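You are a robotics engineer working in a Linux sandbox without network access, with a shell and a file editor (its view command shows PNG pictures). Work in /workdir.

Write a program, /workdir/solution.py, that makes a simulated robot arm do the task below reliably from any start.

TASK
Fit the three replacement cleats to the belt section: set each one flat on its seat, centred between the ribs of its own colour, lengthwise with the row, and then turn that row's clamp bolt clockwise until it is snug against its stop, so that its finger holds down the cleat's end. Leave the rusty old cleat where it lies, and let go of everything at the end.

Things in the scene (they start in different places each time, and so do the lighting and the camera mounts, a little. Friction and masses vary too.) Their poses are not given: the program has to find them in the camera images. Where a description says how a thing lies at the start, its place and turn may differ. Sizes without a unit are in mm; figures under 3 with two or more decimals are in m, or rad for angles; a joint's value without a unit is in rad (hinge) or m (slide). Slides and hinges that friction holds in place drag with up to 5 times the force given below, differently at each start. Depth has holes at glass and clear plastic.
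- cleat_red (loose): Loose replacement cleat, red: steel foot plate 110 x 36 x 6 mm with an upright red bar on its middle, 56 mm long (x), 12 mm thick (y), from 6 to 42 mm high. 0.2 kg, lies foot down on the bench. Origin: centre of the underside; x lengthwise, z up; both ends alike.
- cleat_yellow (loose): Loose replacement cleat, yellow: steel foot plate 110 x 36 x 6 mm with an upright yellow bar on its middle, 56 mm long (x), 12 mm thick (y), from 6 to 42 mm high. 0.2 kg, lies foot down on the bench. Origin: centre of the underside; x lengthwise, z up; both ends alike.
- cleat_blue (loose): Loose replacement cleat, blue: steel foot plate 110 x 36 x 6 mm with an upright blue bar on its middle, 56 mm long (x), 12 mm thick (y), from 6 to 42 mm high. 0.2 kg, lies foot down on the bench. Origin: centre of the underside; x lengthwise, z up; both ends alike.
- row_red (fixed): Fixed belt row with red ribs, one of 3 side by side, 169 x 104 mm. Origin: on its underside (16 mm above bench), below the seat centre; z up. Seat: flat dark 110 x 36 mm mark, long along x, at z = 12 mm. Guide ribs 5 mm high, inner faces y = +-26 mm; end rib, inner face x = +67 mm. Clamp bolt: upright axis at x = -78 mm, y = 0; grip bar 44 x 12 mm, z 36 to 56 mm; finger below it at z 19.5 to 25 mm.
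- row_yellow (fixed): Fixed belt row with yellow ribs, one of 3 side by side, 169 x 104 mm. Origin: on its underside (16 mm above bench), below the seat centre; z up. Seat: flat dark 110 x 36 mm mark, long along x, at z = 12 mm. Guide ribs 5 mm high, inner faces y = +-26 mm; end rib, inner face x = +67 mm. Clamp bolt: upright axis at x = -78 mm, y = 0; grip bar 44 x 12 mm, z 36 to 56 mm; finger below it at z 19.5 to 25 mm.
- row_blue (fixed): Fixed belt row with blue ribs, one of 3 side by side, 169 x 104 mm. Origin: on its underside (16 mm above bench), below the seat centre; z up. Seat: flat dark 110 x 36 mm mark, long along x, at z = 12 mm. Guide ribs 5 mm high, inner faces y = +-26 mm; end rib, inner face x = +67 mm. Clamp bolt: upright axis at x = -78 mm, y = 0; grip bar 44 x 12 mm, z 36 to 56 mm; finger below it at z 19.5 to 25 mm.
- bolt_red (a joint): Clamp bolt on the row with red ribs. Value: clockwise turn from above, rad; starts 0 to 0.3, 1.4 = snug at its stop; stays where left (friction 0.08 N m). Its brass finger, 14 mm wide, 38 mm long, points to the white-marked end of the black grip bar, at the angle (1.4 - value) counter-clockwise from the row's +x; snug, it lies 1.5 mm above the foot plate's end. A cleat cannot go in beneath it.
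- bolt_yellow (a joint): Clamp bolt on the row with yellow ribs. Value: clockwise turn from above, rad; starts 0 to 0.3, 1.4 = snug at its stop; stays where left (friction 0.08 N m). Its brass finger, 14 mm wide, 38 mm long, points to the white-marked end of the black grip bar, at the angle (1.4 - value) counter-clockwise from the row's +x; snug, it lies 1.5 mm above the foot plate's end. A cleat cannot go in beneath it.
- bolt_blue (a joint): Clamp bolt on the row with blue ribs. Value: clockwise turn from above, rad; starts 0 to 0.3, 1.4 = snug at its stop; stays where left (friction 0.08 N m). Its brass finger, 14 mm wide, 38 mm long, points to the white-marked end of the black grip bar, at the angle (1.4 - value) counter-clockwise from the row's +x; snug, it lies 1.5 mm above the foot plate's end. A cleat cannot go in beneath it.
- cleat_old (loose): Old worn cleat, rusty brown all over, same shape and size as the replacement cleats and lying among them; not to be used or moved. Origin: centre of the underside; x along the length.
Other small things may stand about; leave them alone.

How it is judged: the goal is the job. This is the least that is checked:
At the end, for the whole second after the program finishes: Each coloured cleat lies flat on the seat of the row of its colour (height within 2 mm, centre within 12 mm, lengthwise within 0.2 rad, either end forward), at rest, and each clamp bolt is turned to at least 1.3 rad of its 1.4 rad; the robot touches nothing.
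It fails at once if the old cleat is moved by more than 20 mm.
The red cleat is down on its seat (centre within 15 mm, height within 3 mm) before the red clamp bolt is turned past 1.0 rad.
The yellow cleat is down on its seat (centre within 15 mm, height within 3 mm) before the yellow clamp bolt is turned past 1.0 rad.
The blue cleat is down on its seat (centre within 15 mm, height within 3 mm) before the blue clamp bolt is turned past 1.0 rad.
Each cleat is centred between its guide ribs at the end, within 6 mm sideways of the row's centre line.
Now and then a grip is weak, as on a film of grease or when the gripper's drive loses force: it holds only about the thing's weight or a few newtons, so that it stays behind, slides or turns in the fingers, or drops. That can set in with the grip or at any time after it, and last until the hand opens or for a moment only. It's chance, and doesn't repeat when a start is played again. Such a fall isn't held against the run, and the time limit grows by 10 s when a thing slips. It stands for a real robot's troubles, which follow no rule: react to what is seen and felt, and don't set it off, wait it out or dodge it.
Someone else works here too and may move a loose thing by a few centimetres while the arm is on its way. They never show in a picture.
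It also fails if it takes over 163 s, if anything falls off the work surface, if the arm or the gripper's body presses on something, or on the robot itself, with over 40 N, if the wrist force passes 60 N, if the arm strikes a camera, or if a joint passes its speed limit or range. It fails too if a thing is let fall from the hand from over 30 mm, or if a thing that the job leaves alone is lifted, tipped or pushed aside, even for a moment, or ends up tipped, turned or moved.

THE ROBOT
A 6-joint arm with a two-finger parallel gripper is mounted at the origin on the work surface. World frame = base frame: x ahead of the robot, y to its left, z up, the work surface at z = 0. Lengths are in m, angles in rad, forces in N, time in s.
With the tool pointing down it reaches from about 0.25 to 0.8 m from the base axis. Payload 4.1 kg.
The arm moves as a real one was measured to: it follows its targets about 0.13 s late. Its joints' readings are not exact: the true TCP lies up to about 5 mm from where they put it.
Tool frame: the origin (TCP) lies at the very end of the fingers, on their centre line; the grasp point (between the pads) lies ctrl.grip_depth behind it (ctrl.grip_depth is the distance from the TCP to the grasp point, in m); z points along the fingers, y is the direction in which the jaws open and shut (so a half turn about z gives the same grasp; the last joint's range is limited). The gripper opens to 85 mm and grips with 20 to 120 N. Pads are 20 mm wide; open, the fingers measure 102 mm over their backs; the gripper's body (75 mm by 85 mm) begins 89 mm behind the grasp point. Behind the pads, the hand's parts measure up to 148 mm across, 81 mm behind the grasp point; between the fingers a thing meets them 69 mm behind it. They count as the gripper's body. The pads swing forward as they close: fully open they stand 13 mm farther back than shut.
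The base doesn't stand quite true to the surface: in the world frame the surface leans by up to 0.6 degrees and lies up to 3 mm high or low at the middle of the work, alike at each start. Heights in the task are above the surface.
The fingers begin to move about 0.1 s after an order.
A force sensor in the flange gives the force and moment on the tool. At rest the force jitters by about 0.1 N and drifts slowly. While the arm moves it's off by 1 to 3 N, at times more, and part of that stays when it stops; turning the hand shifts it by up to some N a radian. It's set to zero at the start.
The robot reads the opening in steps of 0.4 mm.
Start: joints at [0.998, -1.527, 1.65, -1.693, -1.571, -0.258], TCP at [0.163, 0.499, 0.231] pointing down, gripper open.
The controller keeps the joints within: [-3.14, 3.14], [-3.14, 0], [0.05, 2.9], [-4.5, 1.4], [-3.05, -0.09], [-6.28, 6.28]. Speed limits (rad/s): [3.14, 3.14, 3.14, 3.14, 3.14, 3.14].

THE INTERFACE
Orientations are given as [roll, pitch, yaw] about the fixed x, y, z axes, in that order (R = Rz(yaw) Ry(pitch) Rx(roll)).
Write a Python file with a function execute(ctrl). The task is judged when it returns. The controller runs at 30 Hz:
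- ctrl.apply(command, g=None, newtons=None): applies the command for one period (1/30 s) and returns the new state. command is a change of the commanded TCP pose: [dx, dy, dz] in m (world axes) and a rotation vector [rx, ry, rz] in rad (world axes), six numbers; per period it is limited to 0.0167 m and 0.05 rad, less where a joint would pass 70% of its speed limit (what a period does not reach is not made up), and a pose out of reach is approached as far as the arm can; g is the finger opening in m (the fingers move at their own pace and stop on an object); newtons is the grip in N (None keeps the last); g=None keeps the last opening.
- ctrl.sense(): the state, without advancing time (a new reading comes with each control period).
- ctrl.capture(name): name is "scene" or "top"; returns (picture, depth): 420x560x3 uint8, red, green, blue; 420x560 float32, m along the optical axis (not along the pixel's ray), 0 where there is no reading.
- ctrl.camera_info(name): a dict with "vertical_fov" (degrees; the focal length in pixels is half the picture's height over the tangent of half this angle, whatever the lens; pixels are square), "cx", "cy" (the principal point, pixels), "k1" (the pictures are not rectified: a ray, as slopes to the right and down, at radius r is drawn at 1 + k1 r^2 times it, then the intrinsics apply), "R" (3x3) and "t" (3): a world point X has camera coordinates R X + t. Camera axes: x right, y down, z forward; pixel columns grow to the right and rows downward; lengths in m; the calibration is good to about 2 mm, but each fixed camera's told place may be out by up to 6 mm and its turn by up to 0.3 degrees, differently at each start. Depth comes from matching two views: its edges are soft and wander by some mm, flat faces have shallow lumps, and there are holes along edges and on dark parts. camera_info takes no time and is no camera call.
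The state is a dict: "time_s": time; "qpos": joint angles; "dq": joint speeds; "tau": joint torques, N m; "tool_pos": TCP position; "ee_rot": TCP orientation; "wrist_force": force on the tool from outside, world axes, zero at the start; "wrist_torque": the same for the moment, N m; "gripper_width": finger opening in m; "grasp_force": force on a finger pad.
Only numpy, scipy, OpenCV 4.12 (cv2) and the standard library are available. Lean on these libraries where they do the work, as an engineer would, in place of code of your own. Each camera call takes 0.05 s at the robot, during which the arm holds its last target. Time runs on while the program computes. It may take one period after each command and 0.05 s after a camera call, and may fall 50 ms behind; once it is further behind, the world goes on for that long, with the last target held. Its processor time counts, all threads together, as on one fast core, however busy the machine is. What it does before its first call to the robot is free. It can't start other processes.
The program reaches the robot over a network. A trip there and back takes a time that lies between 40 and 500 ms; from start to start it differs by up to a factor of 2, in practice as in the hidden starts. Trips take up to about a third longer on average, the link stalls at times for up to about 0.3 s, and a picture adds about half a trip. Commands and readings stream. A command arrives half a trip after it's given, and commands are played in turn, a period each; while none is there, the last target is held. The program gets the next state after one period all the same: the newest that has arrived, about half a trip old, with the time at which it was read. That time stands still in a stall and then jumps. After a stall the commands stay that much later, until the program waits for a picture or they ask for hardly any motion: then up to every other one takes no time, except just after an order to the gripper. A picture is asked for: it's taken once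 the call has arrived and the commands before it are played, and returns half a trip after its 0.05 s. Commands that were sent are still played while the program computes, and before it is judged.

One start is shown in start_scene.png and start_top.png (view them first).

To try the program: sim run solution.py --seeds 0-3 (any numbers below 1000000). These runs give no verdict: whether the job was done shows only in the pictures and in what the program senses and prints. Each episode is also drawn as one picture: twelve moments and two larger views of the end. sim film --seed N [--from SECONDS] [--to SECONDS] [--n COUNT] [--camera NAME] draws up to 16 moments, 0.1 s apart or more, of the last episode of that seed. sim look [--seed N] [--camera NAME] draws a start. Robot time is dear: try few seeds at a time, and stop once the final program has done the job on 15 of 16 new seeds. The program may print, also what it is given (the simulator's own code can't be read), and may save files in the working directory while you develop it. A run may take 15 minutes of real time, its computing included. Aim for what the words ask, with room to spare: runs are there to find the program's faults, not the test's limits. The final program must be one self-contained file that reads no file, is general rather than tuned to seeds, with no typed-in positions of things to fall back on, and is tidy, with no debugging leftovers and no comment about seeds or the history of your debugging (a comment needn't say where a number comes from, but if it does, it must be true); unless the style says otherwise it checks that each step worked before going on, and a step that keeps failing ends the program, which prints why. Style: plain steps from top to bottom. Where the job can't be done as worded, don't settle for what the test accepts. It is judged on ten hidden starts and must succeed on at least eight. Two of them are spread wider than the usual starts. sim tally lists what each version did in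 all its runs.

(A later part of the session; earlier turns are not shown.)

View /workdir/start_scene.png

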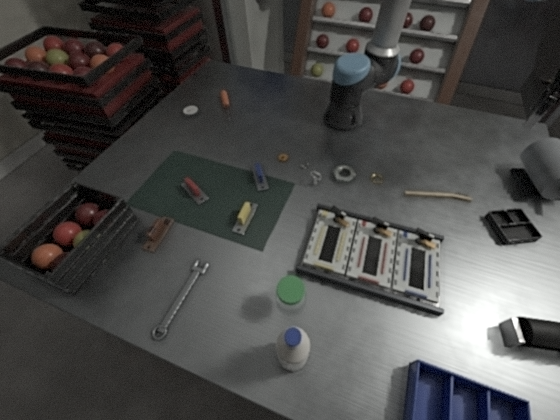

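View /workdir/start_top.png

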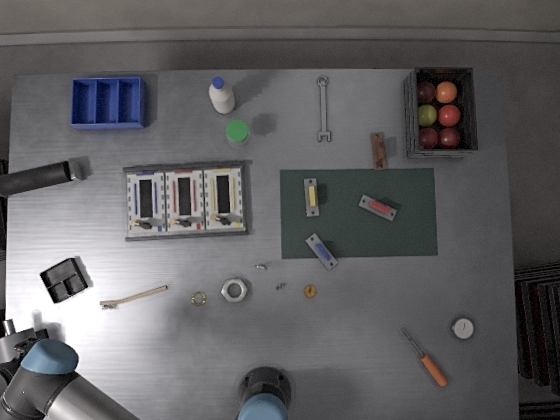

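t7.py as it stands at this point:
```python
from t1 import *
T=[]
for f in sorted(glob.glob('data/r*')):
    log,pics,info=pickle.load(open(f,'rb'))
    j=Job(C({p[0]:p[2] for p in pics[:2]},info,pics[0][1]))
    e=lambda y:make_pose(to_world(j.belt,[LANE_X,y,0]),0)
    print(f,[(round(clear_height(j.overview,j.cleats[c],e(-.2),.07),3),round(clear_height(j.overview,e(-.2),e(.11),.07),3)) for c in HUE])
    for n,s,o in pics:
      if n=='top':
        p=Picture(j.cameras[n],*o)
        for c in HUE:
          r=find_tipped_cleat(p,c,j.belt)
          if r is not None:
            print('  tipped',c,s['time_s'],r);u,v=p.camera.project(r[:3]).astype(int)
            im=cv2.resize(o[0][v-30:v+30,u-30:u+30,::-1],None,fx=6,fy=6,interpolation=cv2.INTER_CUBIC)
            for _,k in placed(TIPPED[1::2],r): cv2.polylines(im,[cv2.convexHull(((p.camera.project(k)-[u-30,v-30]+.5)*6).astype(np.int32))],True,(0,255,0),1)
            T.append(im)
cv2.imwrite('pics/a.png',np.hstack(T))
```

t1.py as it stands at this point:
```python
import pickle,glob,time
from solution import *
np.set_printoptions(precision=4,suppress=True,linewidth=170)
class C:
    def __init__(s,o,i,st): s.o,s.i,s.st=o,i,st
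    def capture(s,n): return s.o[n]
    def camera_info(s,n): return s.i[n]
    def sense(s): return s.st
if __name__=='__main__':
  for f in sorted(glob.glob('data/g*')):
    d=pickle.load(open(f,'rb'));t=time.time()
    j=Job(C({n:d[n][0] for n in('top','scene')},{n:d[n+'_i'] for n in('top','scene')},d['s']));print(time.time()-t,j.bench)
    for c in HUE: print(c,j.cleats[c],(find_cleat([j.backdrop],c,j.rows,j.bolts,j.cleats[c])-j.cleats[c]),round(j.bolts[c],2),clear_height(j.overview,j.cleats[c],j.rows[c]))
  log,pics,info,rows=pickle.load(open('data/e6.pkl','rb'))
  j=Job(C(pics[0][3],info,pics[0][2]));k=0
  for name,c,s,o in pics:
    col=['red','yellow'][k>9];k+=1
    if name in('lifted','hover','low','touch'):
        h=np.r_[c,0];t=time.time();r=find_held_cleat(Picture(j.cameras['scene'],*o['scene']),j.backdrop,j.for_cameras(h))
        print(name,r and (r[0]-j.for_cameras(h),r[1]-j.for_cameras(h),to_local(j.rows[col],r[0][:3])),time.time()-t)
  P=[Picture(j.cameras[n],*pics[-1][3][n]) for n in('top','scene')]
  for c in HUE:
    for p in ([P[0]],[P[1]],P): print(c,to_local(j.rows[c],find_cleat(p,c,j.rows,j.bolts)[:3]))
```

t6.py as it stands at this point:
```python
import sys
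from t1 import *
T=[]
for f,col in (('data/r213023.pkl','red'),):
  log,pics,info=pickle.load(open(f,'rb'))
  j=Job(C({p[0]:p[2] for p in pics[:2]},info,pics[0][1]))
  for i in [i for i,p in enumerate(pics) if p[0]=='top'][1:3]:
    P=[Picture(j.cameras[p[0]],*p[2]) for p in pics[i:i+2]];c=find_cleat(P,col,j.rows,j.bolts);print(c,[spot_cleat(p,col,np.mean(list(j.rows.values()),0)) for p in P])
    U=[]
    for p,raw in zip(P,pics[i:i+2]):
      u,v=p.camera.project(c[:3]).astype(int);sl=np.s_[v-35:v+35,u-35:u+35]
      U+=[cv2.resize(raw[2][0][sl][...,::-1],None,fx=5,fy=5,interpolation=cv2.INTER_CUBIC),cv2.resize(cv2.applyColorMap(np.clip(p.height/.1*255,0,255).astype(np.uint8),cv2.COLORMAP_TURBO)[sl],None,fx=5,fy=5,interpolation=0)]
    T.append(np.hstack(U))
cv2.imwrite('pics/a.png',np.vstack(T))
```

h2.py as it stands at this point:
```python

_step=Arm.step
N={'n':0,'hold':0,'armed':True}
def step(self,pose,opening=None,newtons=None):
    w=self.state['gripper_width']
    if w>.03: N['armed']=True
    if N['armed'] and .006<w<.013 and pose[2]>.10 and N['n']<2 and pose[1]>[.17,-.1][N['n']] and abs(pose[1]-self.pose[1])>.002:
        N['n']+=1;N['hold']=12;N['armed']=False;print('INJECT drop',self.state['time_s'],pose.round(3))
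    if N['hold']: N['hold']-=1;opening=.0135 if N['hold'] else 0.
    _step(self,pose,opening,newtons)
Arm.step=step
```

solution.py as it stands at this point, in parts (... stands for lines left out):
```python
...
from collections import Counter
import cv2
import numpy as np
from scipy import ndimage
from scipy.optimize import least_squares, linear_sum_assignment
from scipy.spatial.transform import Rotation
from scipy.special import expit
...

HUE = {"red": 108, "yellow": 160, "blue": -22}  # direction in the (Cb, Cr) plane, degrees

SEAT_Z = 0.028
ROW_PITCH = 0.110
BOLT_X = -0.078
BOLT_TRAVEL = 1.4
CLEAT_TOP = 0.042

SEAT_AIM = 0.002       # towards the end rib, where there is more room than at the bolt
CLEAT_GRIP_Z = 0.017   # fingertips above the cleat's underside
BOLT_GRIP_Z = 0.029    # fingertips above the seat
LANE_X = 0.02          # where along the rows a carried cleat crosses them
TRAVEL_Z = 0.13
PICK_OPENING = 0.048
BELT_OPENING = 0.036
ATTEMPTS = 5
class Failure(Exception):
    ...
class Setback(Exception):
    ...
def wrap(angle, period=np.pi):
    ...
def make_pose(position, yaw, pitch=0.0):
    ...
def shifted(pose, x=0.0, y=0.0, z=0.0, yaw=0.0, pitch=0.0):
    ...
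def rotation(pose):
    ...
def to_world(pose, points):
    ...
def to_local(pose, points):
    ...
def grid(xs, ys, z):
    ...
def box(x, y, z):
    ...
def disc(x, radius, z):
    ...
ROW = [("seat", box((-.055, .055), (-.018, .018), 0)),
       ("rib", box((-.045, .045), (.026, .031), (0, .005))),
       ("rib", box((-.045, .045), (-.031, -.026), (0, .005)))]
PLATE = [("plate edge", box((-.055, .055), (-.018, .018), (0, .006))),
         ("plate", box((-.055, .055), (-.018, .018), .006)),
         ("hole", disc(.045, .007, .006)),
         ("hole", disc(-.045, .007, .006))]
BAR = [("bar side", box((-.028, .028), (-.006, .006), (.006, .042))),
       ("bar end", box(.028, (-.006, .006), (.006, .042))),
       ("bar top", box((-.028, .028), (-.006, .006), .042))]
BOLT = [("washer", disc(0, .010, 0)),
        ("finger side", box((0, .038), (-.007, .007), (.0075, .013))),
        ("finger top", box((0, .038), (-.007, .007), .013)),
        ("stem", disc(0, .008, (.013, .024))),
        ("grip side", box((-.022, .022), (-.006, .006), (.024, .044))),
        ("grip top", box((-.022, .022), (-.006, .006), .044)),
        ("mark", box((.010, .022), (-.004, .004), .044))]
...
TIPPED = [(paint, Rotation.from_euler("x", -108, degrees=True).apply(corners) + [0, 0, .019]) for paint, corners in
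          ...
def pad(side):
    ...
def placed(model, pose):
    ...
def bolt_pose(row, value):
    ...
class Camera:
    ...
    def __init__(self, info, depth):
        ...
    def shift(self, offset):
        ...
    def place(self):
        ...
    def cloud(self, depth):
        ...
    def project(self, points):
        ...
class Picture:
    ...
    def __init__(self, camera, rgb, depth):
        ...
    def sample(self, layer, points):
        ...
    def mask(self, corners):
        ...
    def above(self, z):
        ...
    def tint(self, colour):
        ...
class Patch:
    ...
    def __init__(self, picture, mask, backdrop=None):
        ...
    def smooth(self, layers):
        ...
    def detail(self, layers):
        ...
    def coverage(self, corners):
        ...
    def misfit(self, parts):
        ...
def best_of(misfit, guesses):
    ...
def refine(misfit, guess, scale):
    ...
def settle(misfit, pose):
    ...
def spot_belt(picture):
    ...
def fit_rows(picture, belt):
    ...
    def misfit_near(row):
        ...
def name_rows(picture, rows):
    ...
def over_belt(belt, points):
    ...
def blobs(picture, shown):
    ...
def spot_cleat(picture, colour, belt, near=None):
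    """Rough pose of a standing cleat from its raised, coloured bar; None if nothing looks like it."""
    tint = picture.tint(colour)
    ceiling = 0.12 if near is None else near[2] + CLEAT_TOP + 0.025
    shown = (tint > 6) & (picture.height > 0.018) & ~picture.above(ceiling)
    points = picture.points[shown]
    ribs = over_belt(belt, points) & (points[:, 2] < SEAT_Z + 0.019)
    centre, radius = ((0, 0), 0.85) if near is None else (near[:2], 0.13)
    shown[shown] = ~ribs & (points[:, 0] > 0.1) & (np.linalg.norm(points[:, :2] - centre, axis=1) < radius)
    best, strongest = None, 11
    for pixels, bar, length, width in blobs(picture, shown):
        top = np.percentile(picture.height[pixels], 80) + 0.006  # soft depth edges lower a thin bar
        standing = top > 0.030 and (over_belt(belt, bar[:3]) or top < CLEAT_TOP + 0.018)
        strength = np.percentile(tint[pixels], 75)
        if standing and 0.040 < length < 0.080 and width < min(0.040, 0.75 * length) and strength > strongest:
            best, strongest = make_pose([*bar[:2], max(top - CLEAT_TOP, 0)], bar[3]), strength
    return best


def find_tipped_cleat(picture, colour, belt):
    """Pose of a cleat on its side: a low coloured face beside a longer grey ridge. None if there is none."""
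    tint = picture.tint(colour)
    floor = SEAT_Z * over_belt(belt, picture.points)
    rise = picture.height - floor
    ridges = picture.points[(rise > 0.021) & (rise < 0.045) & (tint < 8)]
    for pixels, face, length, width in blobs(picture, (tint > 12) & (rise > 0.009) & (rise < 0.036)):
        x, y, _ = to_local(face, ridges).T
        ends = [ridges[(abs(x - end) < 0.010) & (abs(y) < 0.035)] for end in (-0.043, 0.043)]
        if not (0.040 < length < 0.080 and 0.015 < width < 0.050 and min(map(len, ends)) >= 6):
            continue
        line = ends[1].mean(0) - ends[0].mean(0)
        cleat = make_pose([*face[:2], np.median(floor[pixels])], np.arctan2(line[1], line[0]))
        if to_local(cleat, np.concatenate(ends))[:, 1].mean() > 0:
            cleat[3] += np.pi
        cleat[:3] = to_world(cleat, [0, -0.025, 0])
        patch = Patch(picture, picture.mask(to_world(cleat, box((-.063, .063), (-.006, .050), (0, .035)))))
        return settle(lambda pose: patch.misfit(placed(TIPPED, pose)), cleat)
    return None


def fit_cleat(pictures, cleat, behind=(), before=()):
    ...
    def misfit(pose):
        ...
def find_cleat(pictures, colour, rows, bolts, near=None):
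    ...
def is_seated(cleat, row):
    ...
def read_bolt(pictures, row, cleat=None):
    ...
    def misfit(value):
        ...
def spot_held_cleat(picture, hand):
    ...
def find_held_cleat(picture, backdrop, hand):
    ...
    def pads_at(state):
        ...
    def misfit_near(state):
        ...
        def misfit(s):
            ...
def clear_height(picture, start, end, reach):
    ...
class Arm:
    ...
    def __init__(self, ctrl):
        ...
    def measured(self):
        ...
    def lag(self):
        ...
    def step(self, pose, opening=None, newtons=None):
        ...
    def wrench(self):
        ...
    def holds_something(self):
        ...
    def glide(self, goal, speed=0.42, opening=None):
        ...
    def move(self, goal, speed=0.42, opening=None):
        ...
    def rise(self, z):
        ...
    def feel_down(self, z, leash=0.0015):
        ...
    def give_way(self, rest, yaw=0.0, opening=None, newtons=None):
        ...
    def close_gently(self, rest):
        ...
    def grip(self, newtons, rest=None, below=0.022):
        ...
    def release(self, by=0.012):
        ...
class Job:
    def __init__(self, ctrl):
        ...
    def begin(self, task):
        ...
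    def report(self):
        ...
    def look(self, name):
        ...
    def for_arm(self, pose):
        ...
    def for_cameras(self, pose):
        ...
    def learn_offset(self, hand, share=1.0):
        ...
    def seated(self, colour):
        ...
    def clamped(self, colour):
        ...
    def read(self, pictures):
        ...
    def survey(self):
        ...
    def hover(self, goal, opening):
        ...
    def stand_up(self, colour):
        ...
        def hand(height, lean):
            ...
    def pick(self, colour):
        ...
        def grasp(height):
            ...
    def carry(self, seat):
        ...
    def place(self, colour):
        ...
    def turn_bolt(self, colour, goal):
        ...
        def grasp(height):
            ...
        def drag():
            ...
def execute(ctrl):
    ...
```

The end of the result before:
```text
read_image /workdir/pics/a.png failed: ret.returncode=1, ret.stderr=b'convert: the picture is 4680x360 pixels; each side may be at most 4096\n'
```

```bash
cd /workdir; python3 - <<'E'
s=open('solution.py').read()
a='''        line = ends[1].mean(0)'''
s=s.replace(a,'''        around = np.linalg.norm(picture.points[..., :2] - face[:2], axis=-1) < 0.06
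        if np.hypot(*face[:2]) > REACH or np.percentile(rise[around], 95) > 0.05:
            continue
'''+a).replace('((0, 0), 0.85)','((0, 0), REACH)').replace('CLEAT_TOP = 0.042\n','CLEAT_TOP = 0.042\nREACH = 0.85\n')
open('solution.py','w').write(s)
E
OMP_NUM_THREADS=1 python3 t7.py | grep tipped; python3 - <<'E'
from t1 import *
log,pics,info=pickle.load(open('data/r213023.pkl','rb'))
j=Job(C({p[0]:p[2] for p in pics[:2]},info,pics[0][1]))
for n,s,o in pics[2:]:
  if n=='top':
    p=Picture(j.cameras[n],*o);tint=p.tint('red');rise=p.height-SEAT_Z*over_belt(j.belt,p.points);ridges=p.points[(rise>.021)&(rise<.045)&(tint<8)]
    for px,f,l,w in blobs(p,(tint>12)&(rise>.009)&(rise<.036)):
        x,y,_=to_local(f,ridges).T
        if f[1]>0: print(f,l,w,[((abs(x-e)<.01)&(abs(y)<.035)).sum() for e in(-.043,.043)])
E
```

View /workdir/pics/a.png

```text
  tipped red 13.6 [0.5499 0.2056 0.028  6.1513 0.    ]
  tipped red 26.925 [0.5507 0.2054 0.028  6.1494 0.    ]
  tipped red 40.35 [0.5515 0.2053 0.028  6.1517 0.    ]
  tipped red 53.825 [0.5526 0.2052 0.028  6.152  0.    ]
[0.549  0.2318 0.0466 2.877  0.    ] 0.05436206199304755 0.03286598718174416 [np.int64(21), np.int64(12)]
[0.5507 0.2315 0.0452 2.8627 0.    ] 0.05492938275890606 0.032707785577546784 [np.int64(27), np.int64(15)]
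[0.5534 0.2314 0.0463 2.9144 0.    ] 0.05578374017868771 0.03394200889877643 [np.int64(22), np.int64(17)]
[0.5525 0.2312 0.0474 2.9844 0.    ] 0.053333737202691835 0.03351537526923814 [np.int64(17), np.int64(17)]
```

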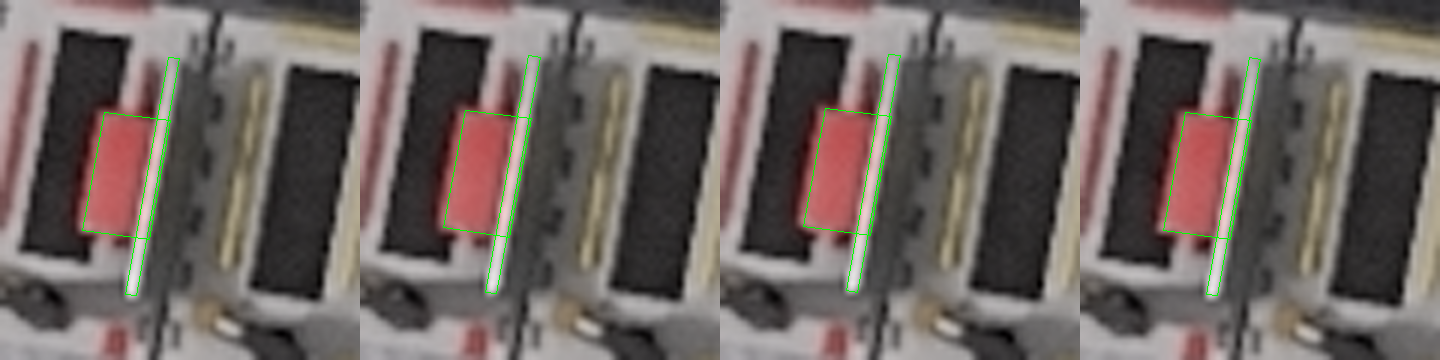

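```bash
cd /workdir; sed -i 's/(rise > 0.021)/(rise > 0.019)/' solution.py; cat > h3.py <<'E'

_carry=Job.carry
M={'n':0}
def carry(self,seat):
    M['n']+=1
    if M['n'] not in (1,3): return _carry(self,seat)
    a=self.arm;a.move(shifted(a.pose,z=.09),.2)
    if M['n']==1:
        goal=self.for_arm(shifted(seat,z=.083));st=a.pose;k=0
        for ph in np.linspace(0,np.pi,70)[1:]:
            p=st+(goal-st)*(1-np.cos(ph))/2;k+=p[1]>.171;a.step(p,.0135 if 0<k<12 else 0.)
    else:
        # lay it on its side on the bench: roll the hand about the cleat's length and let go
        a.move(shifted(a.pose,z=-.05));ax=rotation(a.pose).apply([1,0,0])
        for _ in range(38): a.state=a.ctrl.apply(np.r_[0,0,0,ax*.03])
        for _ in range(10): a.step(a.pose)
        for _ in range(20): a.step(a.pose,.06)
        for _ in range(20): a.state=a.ctrl.apply(np.r_[0,0,.004,0,0,0])
        for _ in range(38): a.state=a.ctrl.apply(np.r_[0,0,0,-ax*.03],0.)
        a.pose=shifted(a.pose,z=.08)
    print('INJECT tip');a.move(a.pose);return True
Job.carry=carry
E
sed -i "s/pose\[2\]>.10 and/pose[2]>.07 and/; s/\[.17,-.1\]/[-.05,.17]/" h2.py
sed "s/not in (1,3)/not in (1,)/" h3.py > h3a.py; cat solution.py h3a.py rec_tail.py > rec3.py; cat solution.py h2.py rec_tail.py > rec2.py; sim run rec3.py --seeds 7 | grep -v LEARN; sim run rec2.py --seeds 8-9 | grep -v LEARN
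```

```text
seed 7: ran (134.1 s, 7.43 s of it while the program computed)
  peaks (forces smoothed over 0.04 s; joint_speed as a share of its limit): {'wrist_N': 15.06, 'joint_speed': 0.53}
  printed:
    At 2 s:
      red cleat (-76.3, -425.6) mm and -0.81 rad from its seat, bolt 0.05 rad
      yellow cleat (42.0, -419.6) mm and 1.19 rad from its seat, bolt 0.13 rad
      blue cleat (113.4, -117.1) mm and 0.88 rad from its seat, bolt 0.02 rad
    RELOOK red [-0.0005  0.0002  0.     -0.0052  0.    ]
    INJECT tip
    TOUCH False 0.0 11.6417
    Setback with the red cleat: it slipped out of the fingers.
    At 15 s:
      red cleat (-15.8, -52.4) mm and 0.00 rad from its seat, bolt 0.05 rad
      yellow cleat (41.9, -419.6) mm and 1.19 rad from its seat, bolt 0.15 rad
      blue cleat (113.3, -117.2) mm and 0.88 rad from its seat, bolt 0.02 rad
    The red cleat lies on its side; standing it up.
    At 35 s:
      red cleat (-20.1, -52.3) mm and -0.03 rad from its seat, bolt 0.05 rad
      yellow cleat (41.9, -419.7) mm and 1.19 rad from its seat, bolt 0.13 rad
      blue cleat (113.2, -117.1) mm and 0.88 rad from its seat, bolt 0.03 rad
    HELD red [ 0.019  -0.0052  0.0675  0.     -0.0222] [-0.0056  0.0008  0.0174  0.      0.0222] 49.975
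    HELD red [-0.0001  0.0003  0.0173  0.     -0.0066] [-0.0037  0.0005  0.016   0.      0.0066] 51.7333
    TOUCH True -0.003867136677697787 53.75
    RELOOK yellow [-0.0008 -0.0003  0.     -0.0056  0.    ]
    HELD yellow [ 0.0168  0.0001  0.065   0.     -0.0119] [-0.003   0.0004  0.018   0.      0.0119] 64.6833
    HELD yellow [-0.0011 -0.0012  0.0181  0.      0.0364] [-0.0107  0.0015  0.0158  0.     -0.0364] 66.3333
    TOUCH True -0.004197967934508169 68.6167
    RELOOK blue [-1.0000e-04 -4.0000e-04  0.0000e+00 -3.1392e+00  0.0000e+00]
    HELD blue [ 0.0178 -0.0025  0.0363  0.      0.0067] [-0.      0.      0.0167  0.     -0.0067] 77.1083
    HELD blue [ 0.0013 -0.0002  0.0151  0.     -0.0442] [-0.01    0.0014  0.0175  0.      0.0442] 78.3
    TOUCH True -0.006052292966554691 80.8917
    At 86 s:
      red cleat (1.2, 0.7) mm and -0.00 rad from its seat, bolt 0.05 rad
      yellow cleat (3.2, -0.5) mm and -0.00 rad from its seat, bolt 0.12 rad
      blue cleat (2.7, -0.5) mm and 0.01 rad from its seat, bolt 0.03 rad
    PRE red [0.0008 0.0016 0.    ]
    BOLT red True -0.085 0.65 0.66 0.01086 [-0.0012  0.0022  0.0011] 97.8333
    PRE yellow [ 0.0037 -0.0004  0.    ]
    BOLT yellow True -0.07 0.41 0.41 0.01086 [0.0001 0.0001 0.0006] 106.8917
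    PRE blue [ 0.0036 -0.0013  0.    ]
    BOLT blue True -0.106 0.53 0.55 0.01086 [0.0001 0.0001 0.0006] 116.5333
    Setback with the blue bolt: its stop was not felt where it should be.
    At 121 s:
      red cleat (1.6, 1.1) mm and -0.02 rad from its seat, bolt 1.41 rad
      yellow cleat (3.1, -0.4) mm and -0.01 rad from its seat, bolt 1.38 rad
      blue cleat (2.2, -1.0) mm and -0.01 rad from its seat, bolt 1.39 rad
    BOLT blue True 0.003 0.26 0.28 0.01086 [-0.     -0.      0.0005] 127.525
    At 133 s:
      red cleat (1.7, 0.5) mm and -0.01 rad from its seat, bolt 1.40 rad
      yellow cleat (3.1, -0.4) mm and -0.00 rad from its seat, bolt 1.38 rad
      blue cleat (2.3, -1.2) mm and -0.00 rad from its seat, bolt 1.39 rad
    Done: all three cleats are seated and clamped.
    data/r218070.pkl
seed 7 drawn, picture: /workdir/pics/film_17_7.png
1 run
seed 8: ran (174.27 s, 7.08 s of it while the program computed)
  peaks (forces smoothed over 0.04 s; joint_speed as a share of its limit): {'wrist_N': 19.18, 'joint_speed': 0.45}; upsets: ['cleat_red was moved 16 mm at 98.0 s']
  printed:
    At 1 s:
      red cleat (-200.3, -563.2) mm and -0.16 rad from its seat, bolt 0.16 rad
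      yellow cleat (-12.0, -418.7) mm and 0.85 rad from its seat, bolt 0.23 rad
      blue cleat (-214.6, -329.4) mm and -1.21 rad from its seat, bolt 0.27 rad
    RELOOK yellow [ 0.0004 -0.0005  0.     -0.004   0.    ]
    INJECT drop 8.7 [ 0.569 -0.047  0.079  0.489  0.   ]
    TOUCH False 0.0 11.9
    Setback with the yellow cleat: it slipped out of the fingers.
    At 15 s:
      red cleat (-200.7, -563.8) mm and -0.13 rad from its seat, bolt 0.19 rad
      yellow cleat (23.1, -377.4) mm and 0.27 rad from its seat, bolt 0.25 rad
      blue cleat (-214.4, -329.3) mm and -1.21 rad from its seat, bolt 0.27 rad
    The yellow cleat lies on its side; standing it up.
    At 39 s:
      red cleat (-200.8, -563.8) mm and -0.13 rad from its seat, bolt 0.19 rad
      yellow cleat (24.8, -391.4) mm and 0.26 rad from its seat, bolt 0.24 rad
      blue cleat (-214.5, -329.2) mm and -1.21 rad from its seat, bolt 0.27 rad
    RELOOK yellow [ 0.0005 -0.0006  0.     -0.012   0.    ]
    INJECT drop 47.65 [0.551 0.17  0.081 0.142 0.   ]
    TOUCH False 0.0 48.9667
    Setback with the yellow cleat: it slipped out of the fingers.
    At 52 s:
      red cleat (-200.8, -563.8) mm and -0.13 rad from its seat, bolt 0.18 rad
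      yellow cleat (19.7, -96.0) mm and -0.12 rad from its seat, bolt 0.24 rad
      blue cleat (-214.5, -329.3) mm and -1.21 rad from its seat, bolt 0.27 rad
    The yellow cleat lies on its side; standing it up.
    At 77 s:
      red cleat (-200.8, -563.8) mm and -0.13 rad from its seat, bolt 0.19 rad
      yellow cleat (20.1, -97.6) mm and -0.13 rad from its seat, bolt 0.24 rad
      blue cleat (-214.5, -329.3) mm and -1.21 rad from its seat, bolt 0.27 rad
    HELD yellow [ 0.0182  0.0003  0.0726  0.     -0.0026] [0.0029 0.0004 0.013  0.     0.0026] 91.0417
    HELD yellow [ 0.0005 -0.0021  0.0163  0.     -0.0007] [-0.0003 -0.      0.0126  0.      0.0007] 92.8083
    TOUCH True -0.005355341138196433 94.875
    RELOOK red [0.0061 0.0096 0.     0.0037 0.    ]
    The red cleat has been moved; following it.
    RELOOK red [ 0.0038  0.003   0.     -0.0211  0.    ]
    HELD red [0.0211 0.0027 0.0674 0.     0.0108] [-0.0036 -0.0005  0.0182  0.     -0.0108] 108.3083
    HELD red [ 0.0001 -0.0006  0.0174  0.      0.0498] [-0.002  -0.0003  0.0167  0.     -0.0498] 110.0667
    TOUCH True -0.003908458506799474 112.0667
    RELOOK blue [-0.0006 -0.0016  0.      0.0054  0.    ]
    HELD blue [0.0192 0.0034 0.0286 0.     0.014 ] [-0.0063 -0.0009  0.0244  0.     -0.014 ] 122.7917
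    HELD blue [ 0.0006  0.0007  0.0153  0.     -0.0281] [-0.0049 -0.0007  0.0251  0.      0.0281] 123.8917
    TOUCH True -0.0058477229236002515 126.275
    At 131 s:
      red cleat (3.6, 1.4) mm and -0.00 rad from its seat, bolt 0.17 rad
      yellow cleat (2.7, 1.3) mm and -0.00 rad from its seat, bolt 0.25 rad
      blue cleat (1.6, -0.5) mm and -0.01 rad from its seat, bolt 0.27 rad
    PRE yellow [0.0033 0.0018 0.    ]
    BOLT yellow True -0.135 0.6 0.61 0.010498 [-0.0001  0.0002  0.0005] 141.1417
    Setback with the yellow bolt: its stop was not felt where it should be.
    At 145 s:
      red cleat (3.9, 0.5) mm and 0.01 rad from its seat, bolt 0.18 rad
      yellow cleat (2.6, 1.3) mm and 0.00 rad from its seat, bolt 1.41 rad
      blue cleat (1.1, -0.5) mm and -0.01 rad from its seat, bolt 0.27 rad
    BOLT yellow True -0.028 0.26 0.28 0.010498 [-0.     -0.0001  0.0005] 151.45
    PRE red [0.0029 0.0006 0.    ]
    BOLT red True -0.043 0.42 0.43 0.007964 [-0.0002  0.0005  0.0012] 159.775
    PRE blue [ 0.0017 -0.0007  0.    ]
    BOLT blue True -0.019 0.42 0.45 0.007964 [0.0003 0.     0.0011] 167.9417
    At 173 s:
      red cleat (2.7, -0.1) mm and 0.02 rad from its seat, bolt 1.37 rad
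      yellow cleat (1.6, 1.6) mm and 0.03 rad from its seat, bolt 1.40 rad
      blue cleat (1.6, -0.6) mm and -0.01 rad from its seat, bolt 1.38 rad
    Done: all three cleats are seated and clamped.
    data/r221189.pkl
seed 9: ran (117.61 s, 5.86 s of it while the program computed)
  peaks (forces smoothed over 0.04 s; joint_speed as a share of its limit): {'wrist_N': 13.16, 'joint_speed': 0.52}; upsets: ['cleat_red was moved 22 mm at 4.3 s']
  printed:
    At 1 s:
      red cleat (-240.9, -434.7) mm and 1.24 rad from its seat, bolt 0.03 rad
      yellow cleat (-37.6, -360.2) mm and 0.33 rad from its seat, bolt 0.06 rad
      blue cleat (-136.5, -673.2) mm and 0.75 rad from its seat, bolt 0.32 rad
    RELOOK blue [ 0.0021 -0.0001  0.      0.0036  0.    ]
    INJECT drop 11.075 [ 0.636 -0.046  0.079  0.2    0.   ]
    TOUCH False 0.0 14.2083
    Setback with the blue cleat: it slipped out of the fingers.
    At 17 s:
      red cleat (-261.4, -443.1) mm and 1.24 rad from its seat, bolt 0.03 rad
      yellow cleat (-38.0, -360.1) mm and 0.33 rad from its seat, bolt 0.06 rad
      blue cleat (10.3, -339.3) mm and 0.12 rad from its seat, bolt 0.31 rad
    RELOOK blue [ 0.0014  0.      0.     -0.0002  0.    ]
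    INJECT drop 25.8917 [0.619 0.172 0.081 0.136 0.   ]
    TOUCH False 0.0 27.2917
    Setback with the blue cleat: it slipped out of the fingers.
    At 31 s:
      red cleat (-261.3, -443.0) mm and 1.24 rad from its seat, bolt 0.03 rad
      yellow cleat (-37.7, -360.1) mm and 0.32 rad from its seat, bolt 0.06 rad
      blue cleat (21.7, -105.7) mm and -0.03 rad from its seat, bolt 0.31 rad
    HELD blue [ 0.0185  0.0037  0.0721  0.     -0.0589] [-0.0001 -0.      0.0145  0.      0.0589] 44.8917
    HELD blue [ 0.0001 -0.0004  0.0121  0.     -0.098 ] [-0.0014 -0.0002  0.0184  0.      0.098 ] 46.55
    TOUCH True -0.0071021940604856434 49.0167
    RELOOK yellow [ 0.0014 -0.0001  0.      0.0109  0.    ]
    HELD yellow [ 0.018   0.0032  0.0686  0.     -0.0065] [-0.0028 -0.0004  0.018   0.      0.0065] 59.2
    HELD yellow [ 0.0007 -0.0005  0.0174  0.      0.0094] [-0.002  -0.0003  0.0166  0.     -0.0094] 60.8667
    TOUCH True -0.005499245431528445 63.175
    RELOOK red [ 0.0007 -0.0016  0.      0.0017  0.    ]
    HELD red [ 0.0172  0.0026  0.0372  0.     -0.0046] [-0.0057 -0.0008  0.0158  0.      0.0046] 74.8917
    HELD red [ 0.0008  0.0006  0.0144  0.     -0.0575] [-0.0108 -0.0015  0.0173  0.      0.0575] 76.125
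    TOUCH True -0.006891207497236901 78.7
    At 84 s:
      red cleat (1.6, -0.8) mm and 0.00 rad from its seat, bolt 0.03 rad
      yellow cleat (3.7, -0.0) mm and -0.01 rad from its seat, bolt 0.06 rad
      blue cleat (2.2, -1.2) mm and -0.00 rad from its seat, bolt 0.29 rad
    PRE blue [ 0.0026 -0.0016  0.    ]
    BOLT blue True -0.02 0.59 0.65 0.007964 [-0.0002  0.0004  0.0006] 93.525
    PRE yellow [ 0.0036 -0.0001  0.    ]
    BOLT yellow True -0.025 0.6 0.63 0.007964 [-0.      0.0003  0.0007] 101.9833
    PRE red [ 0.0014 -0.0017  0.    ]
    BOLT red True -0.023 0.55 0.59 0.007964 [ 0.0006 -0.0004  0.0008] 111.1
    At 116 s:
      red cleat (1.3, -1.1) mm and -0.01 rad from its seat, bolt 1.41 rad
      yellow cleat (3.5, -0.1) mm and -0.01 rad from its seat, bolt 1.37 rad
      blue cleat (0.9, -1.7) mm and 0.02 rad from its seat, bolt 1.41 rad
    Done: all three cleats are seated and clamped.
    data/r220259.pkl
seed 8 drawn, picture: /workdir/pics/film_19_8.png
seed 9 drawn, picture: /workdir/pics/film_19_9.png
2 run
```

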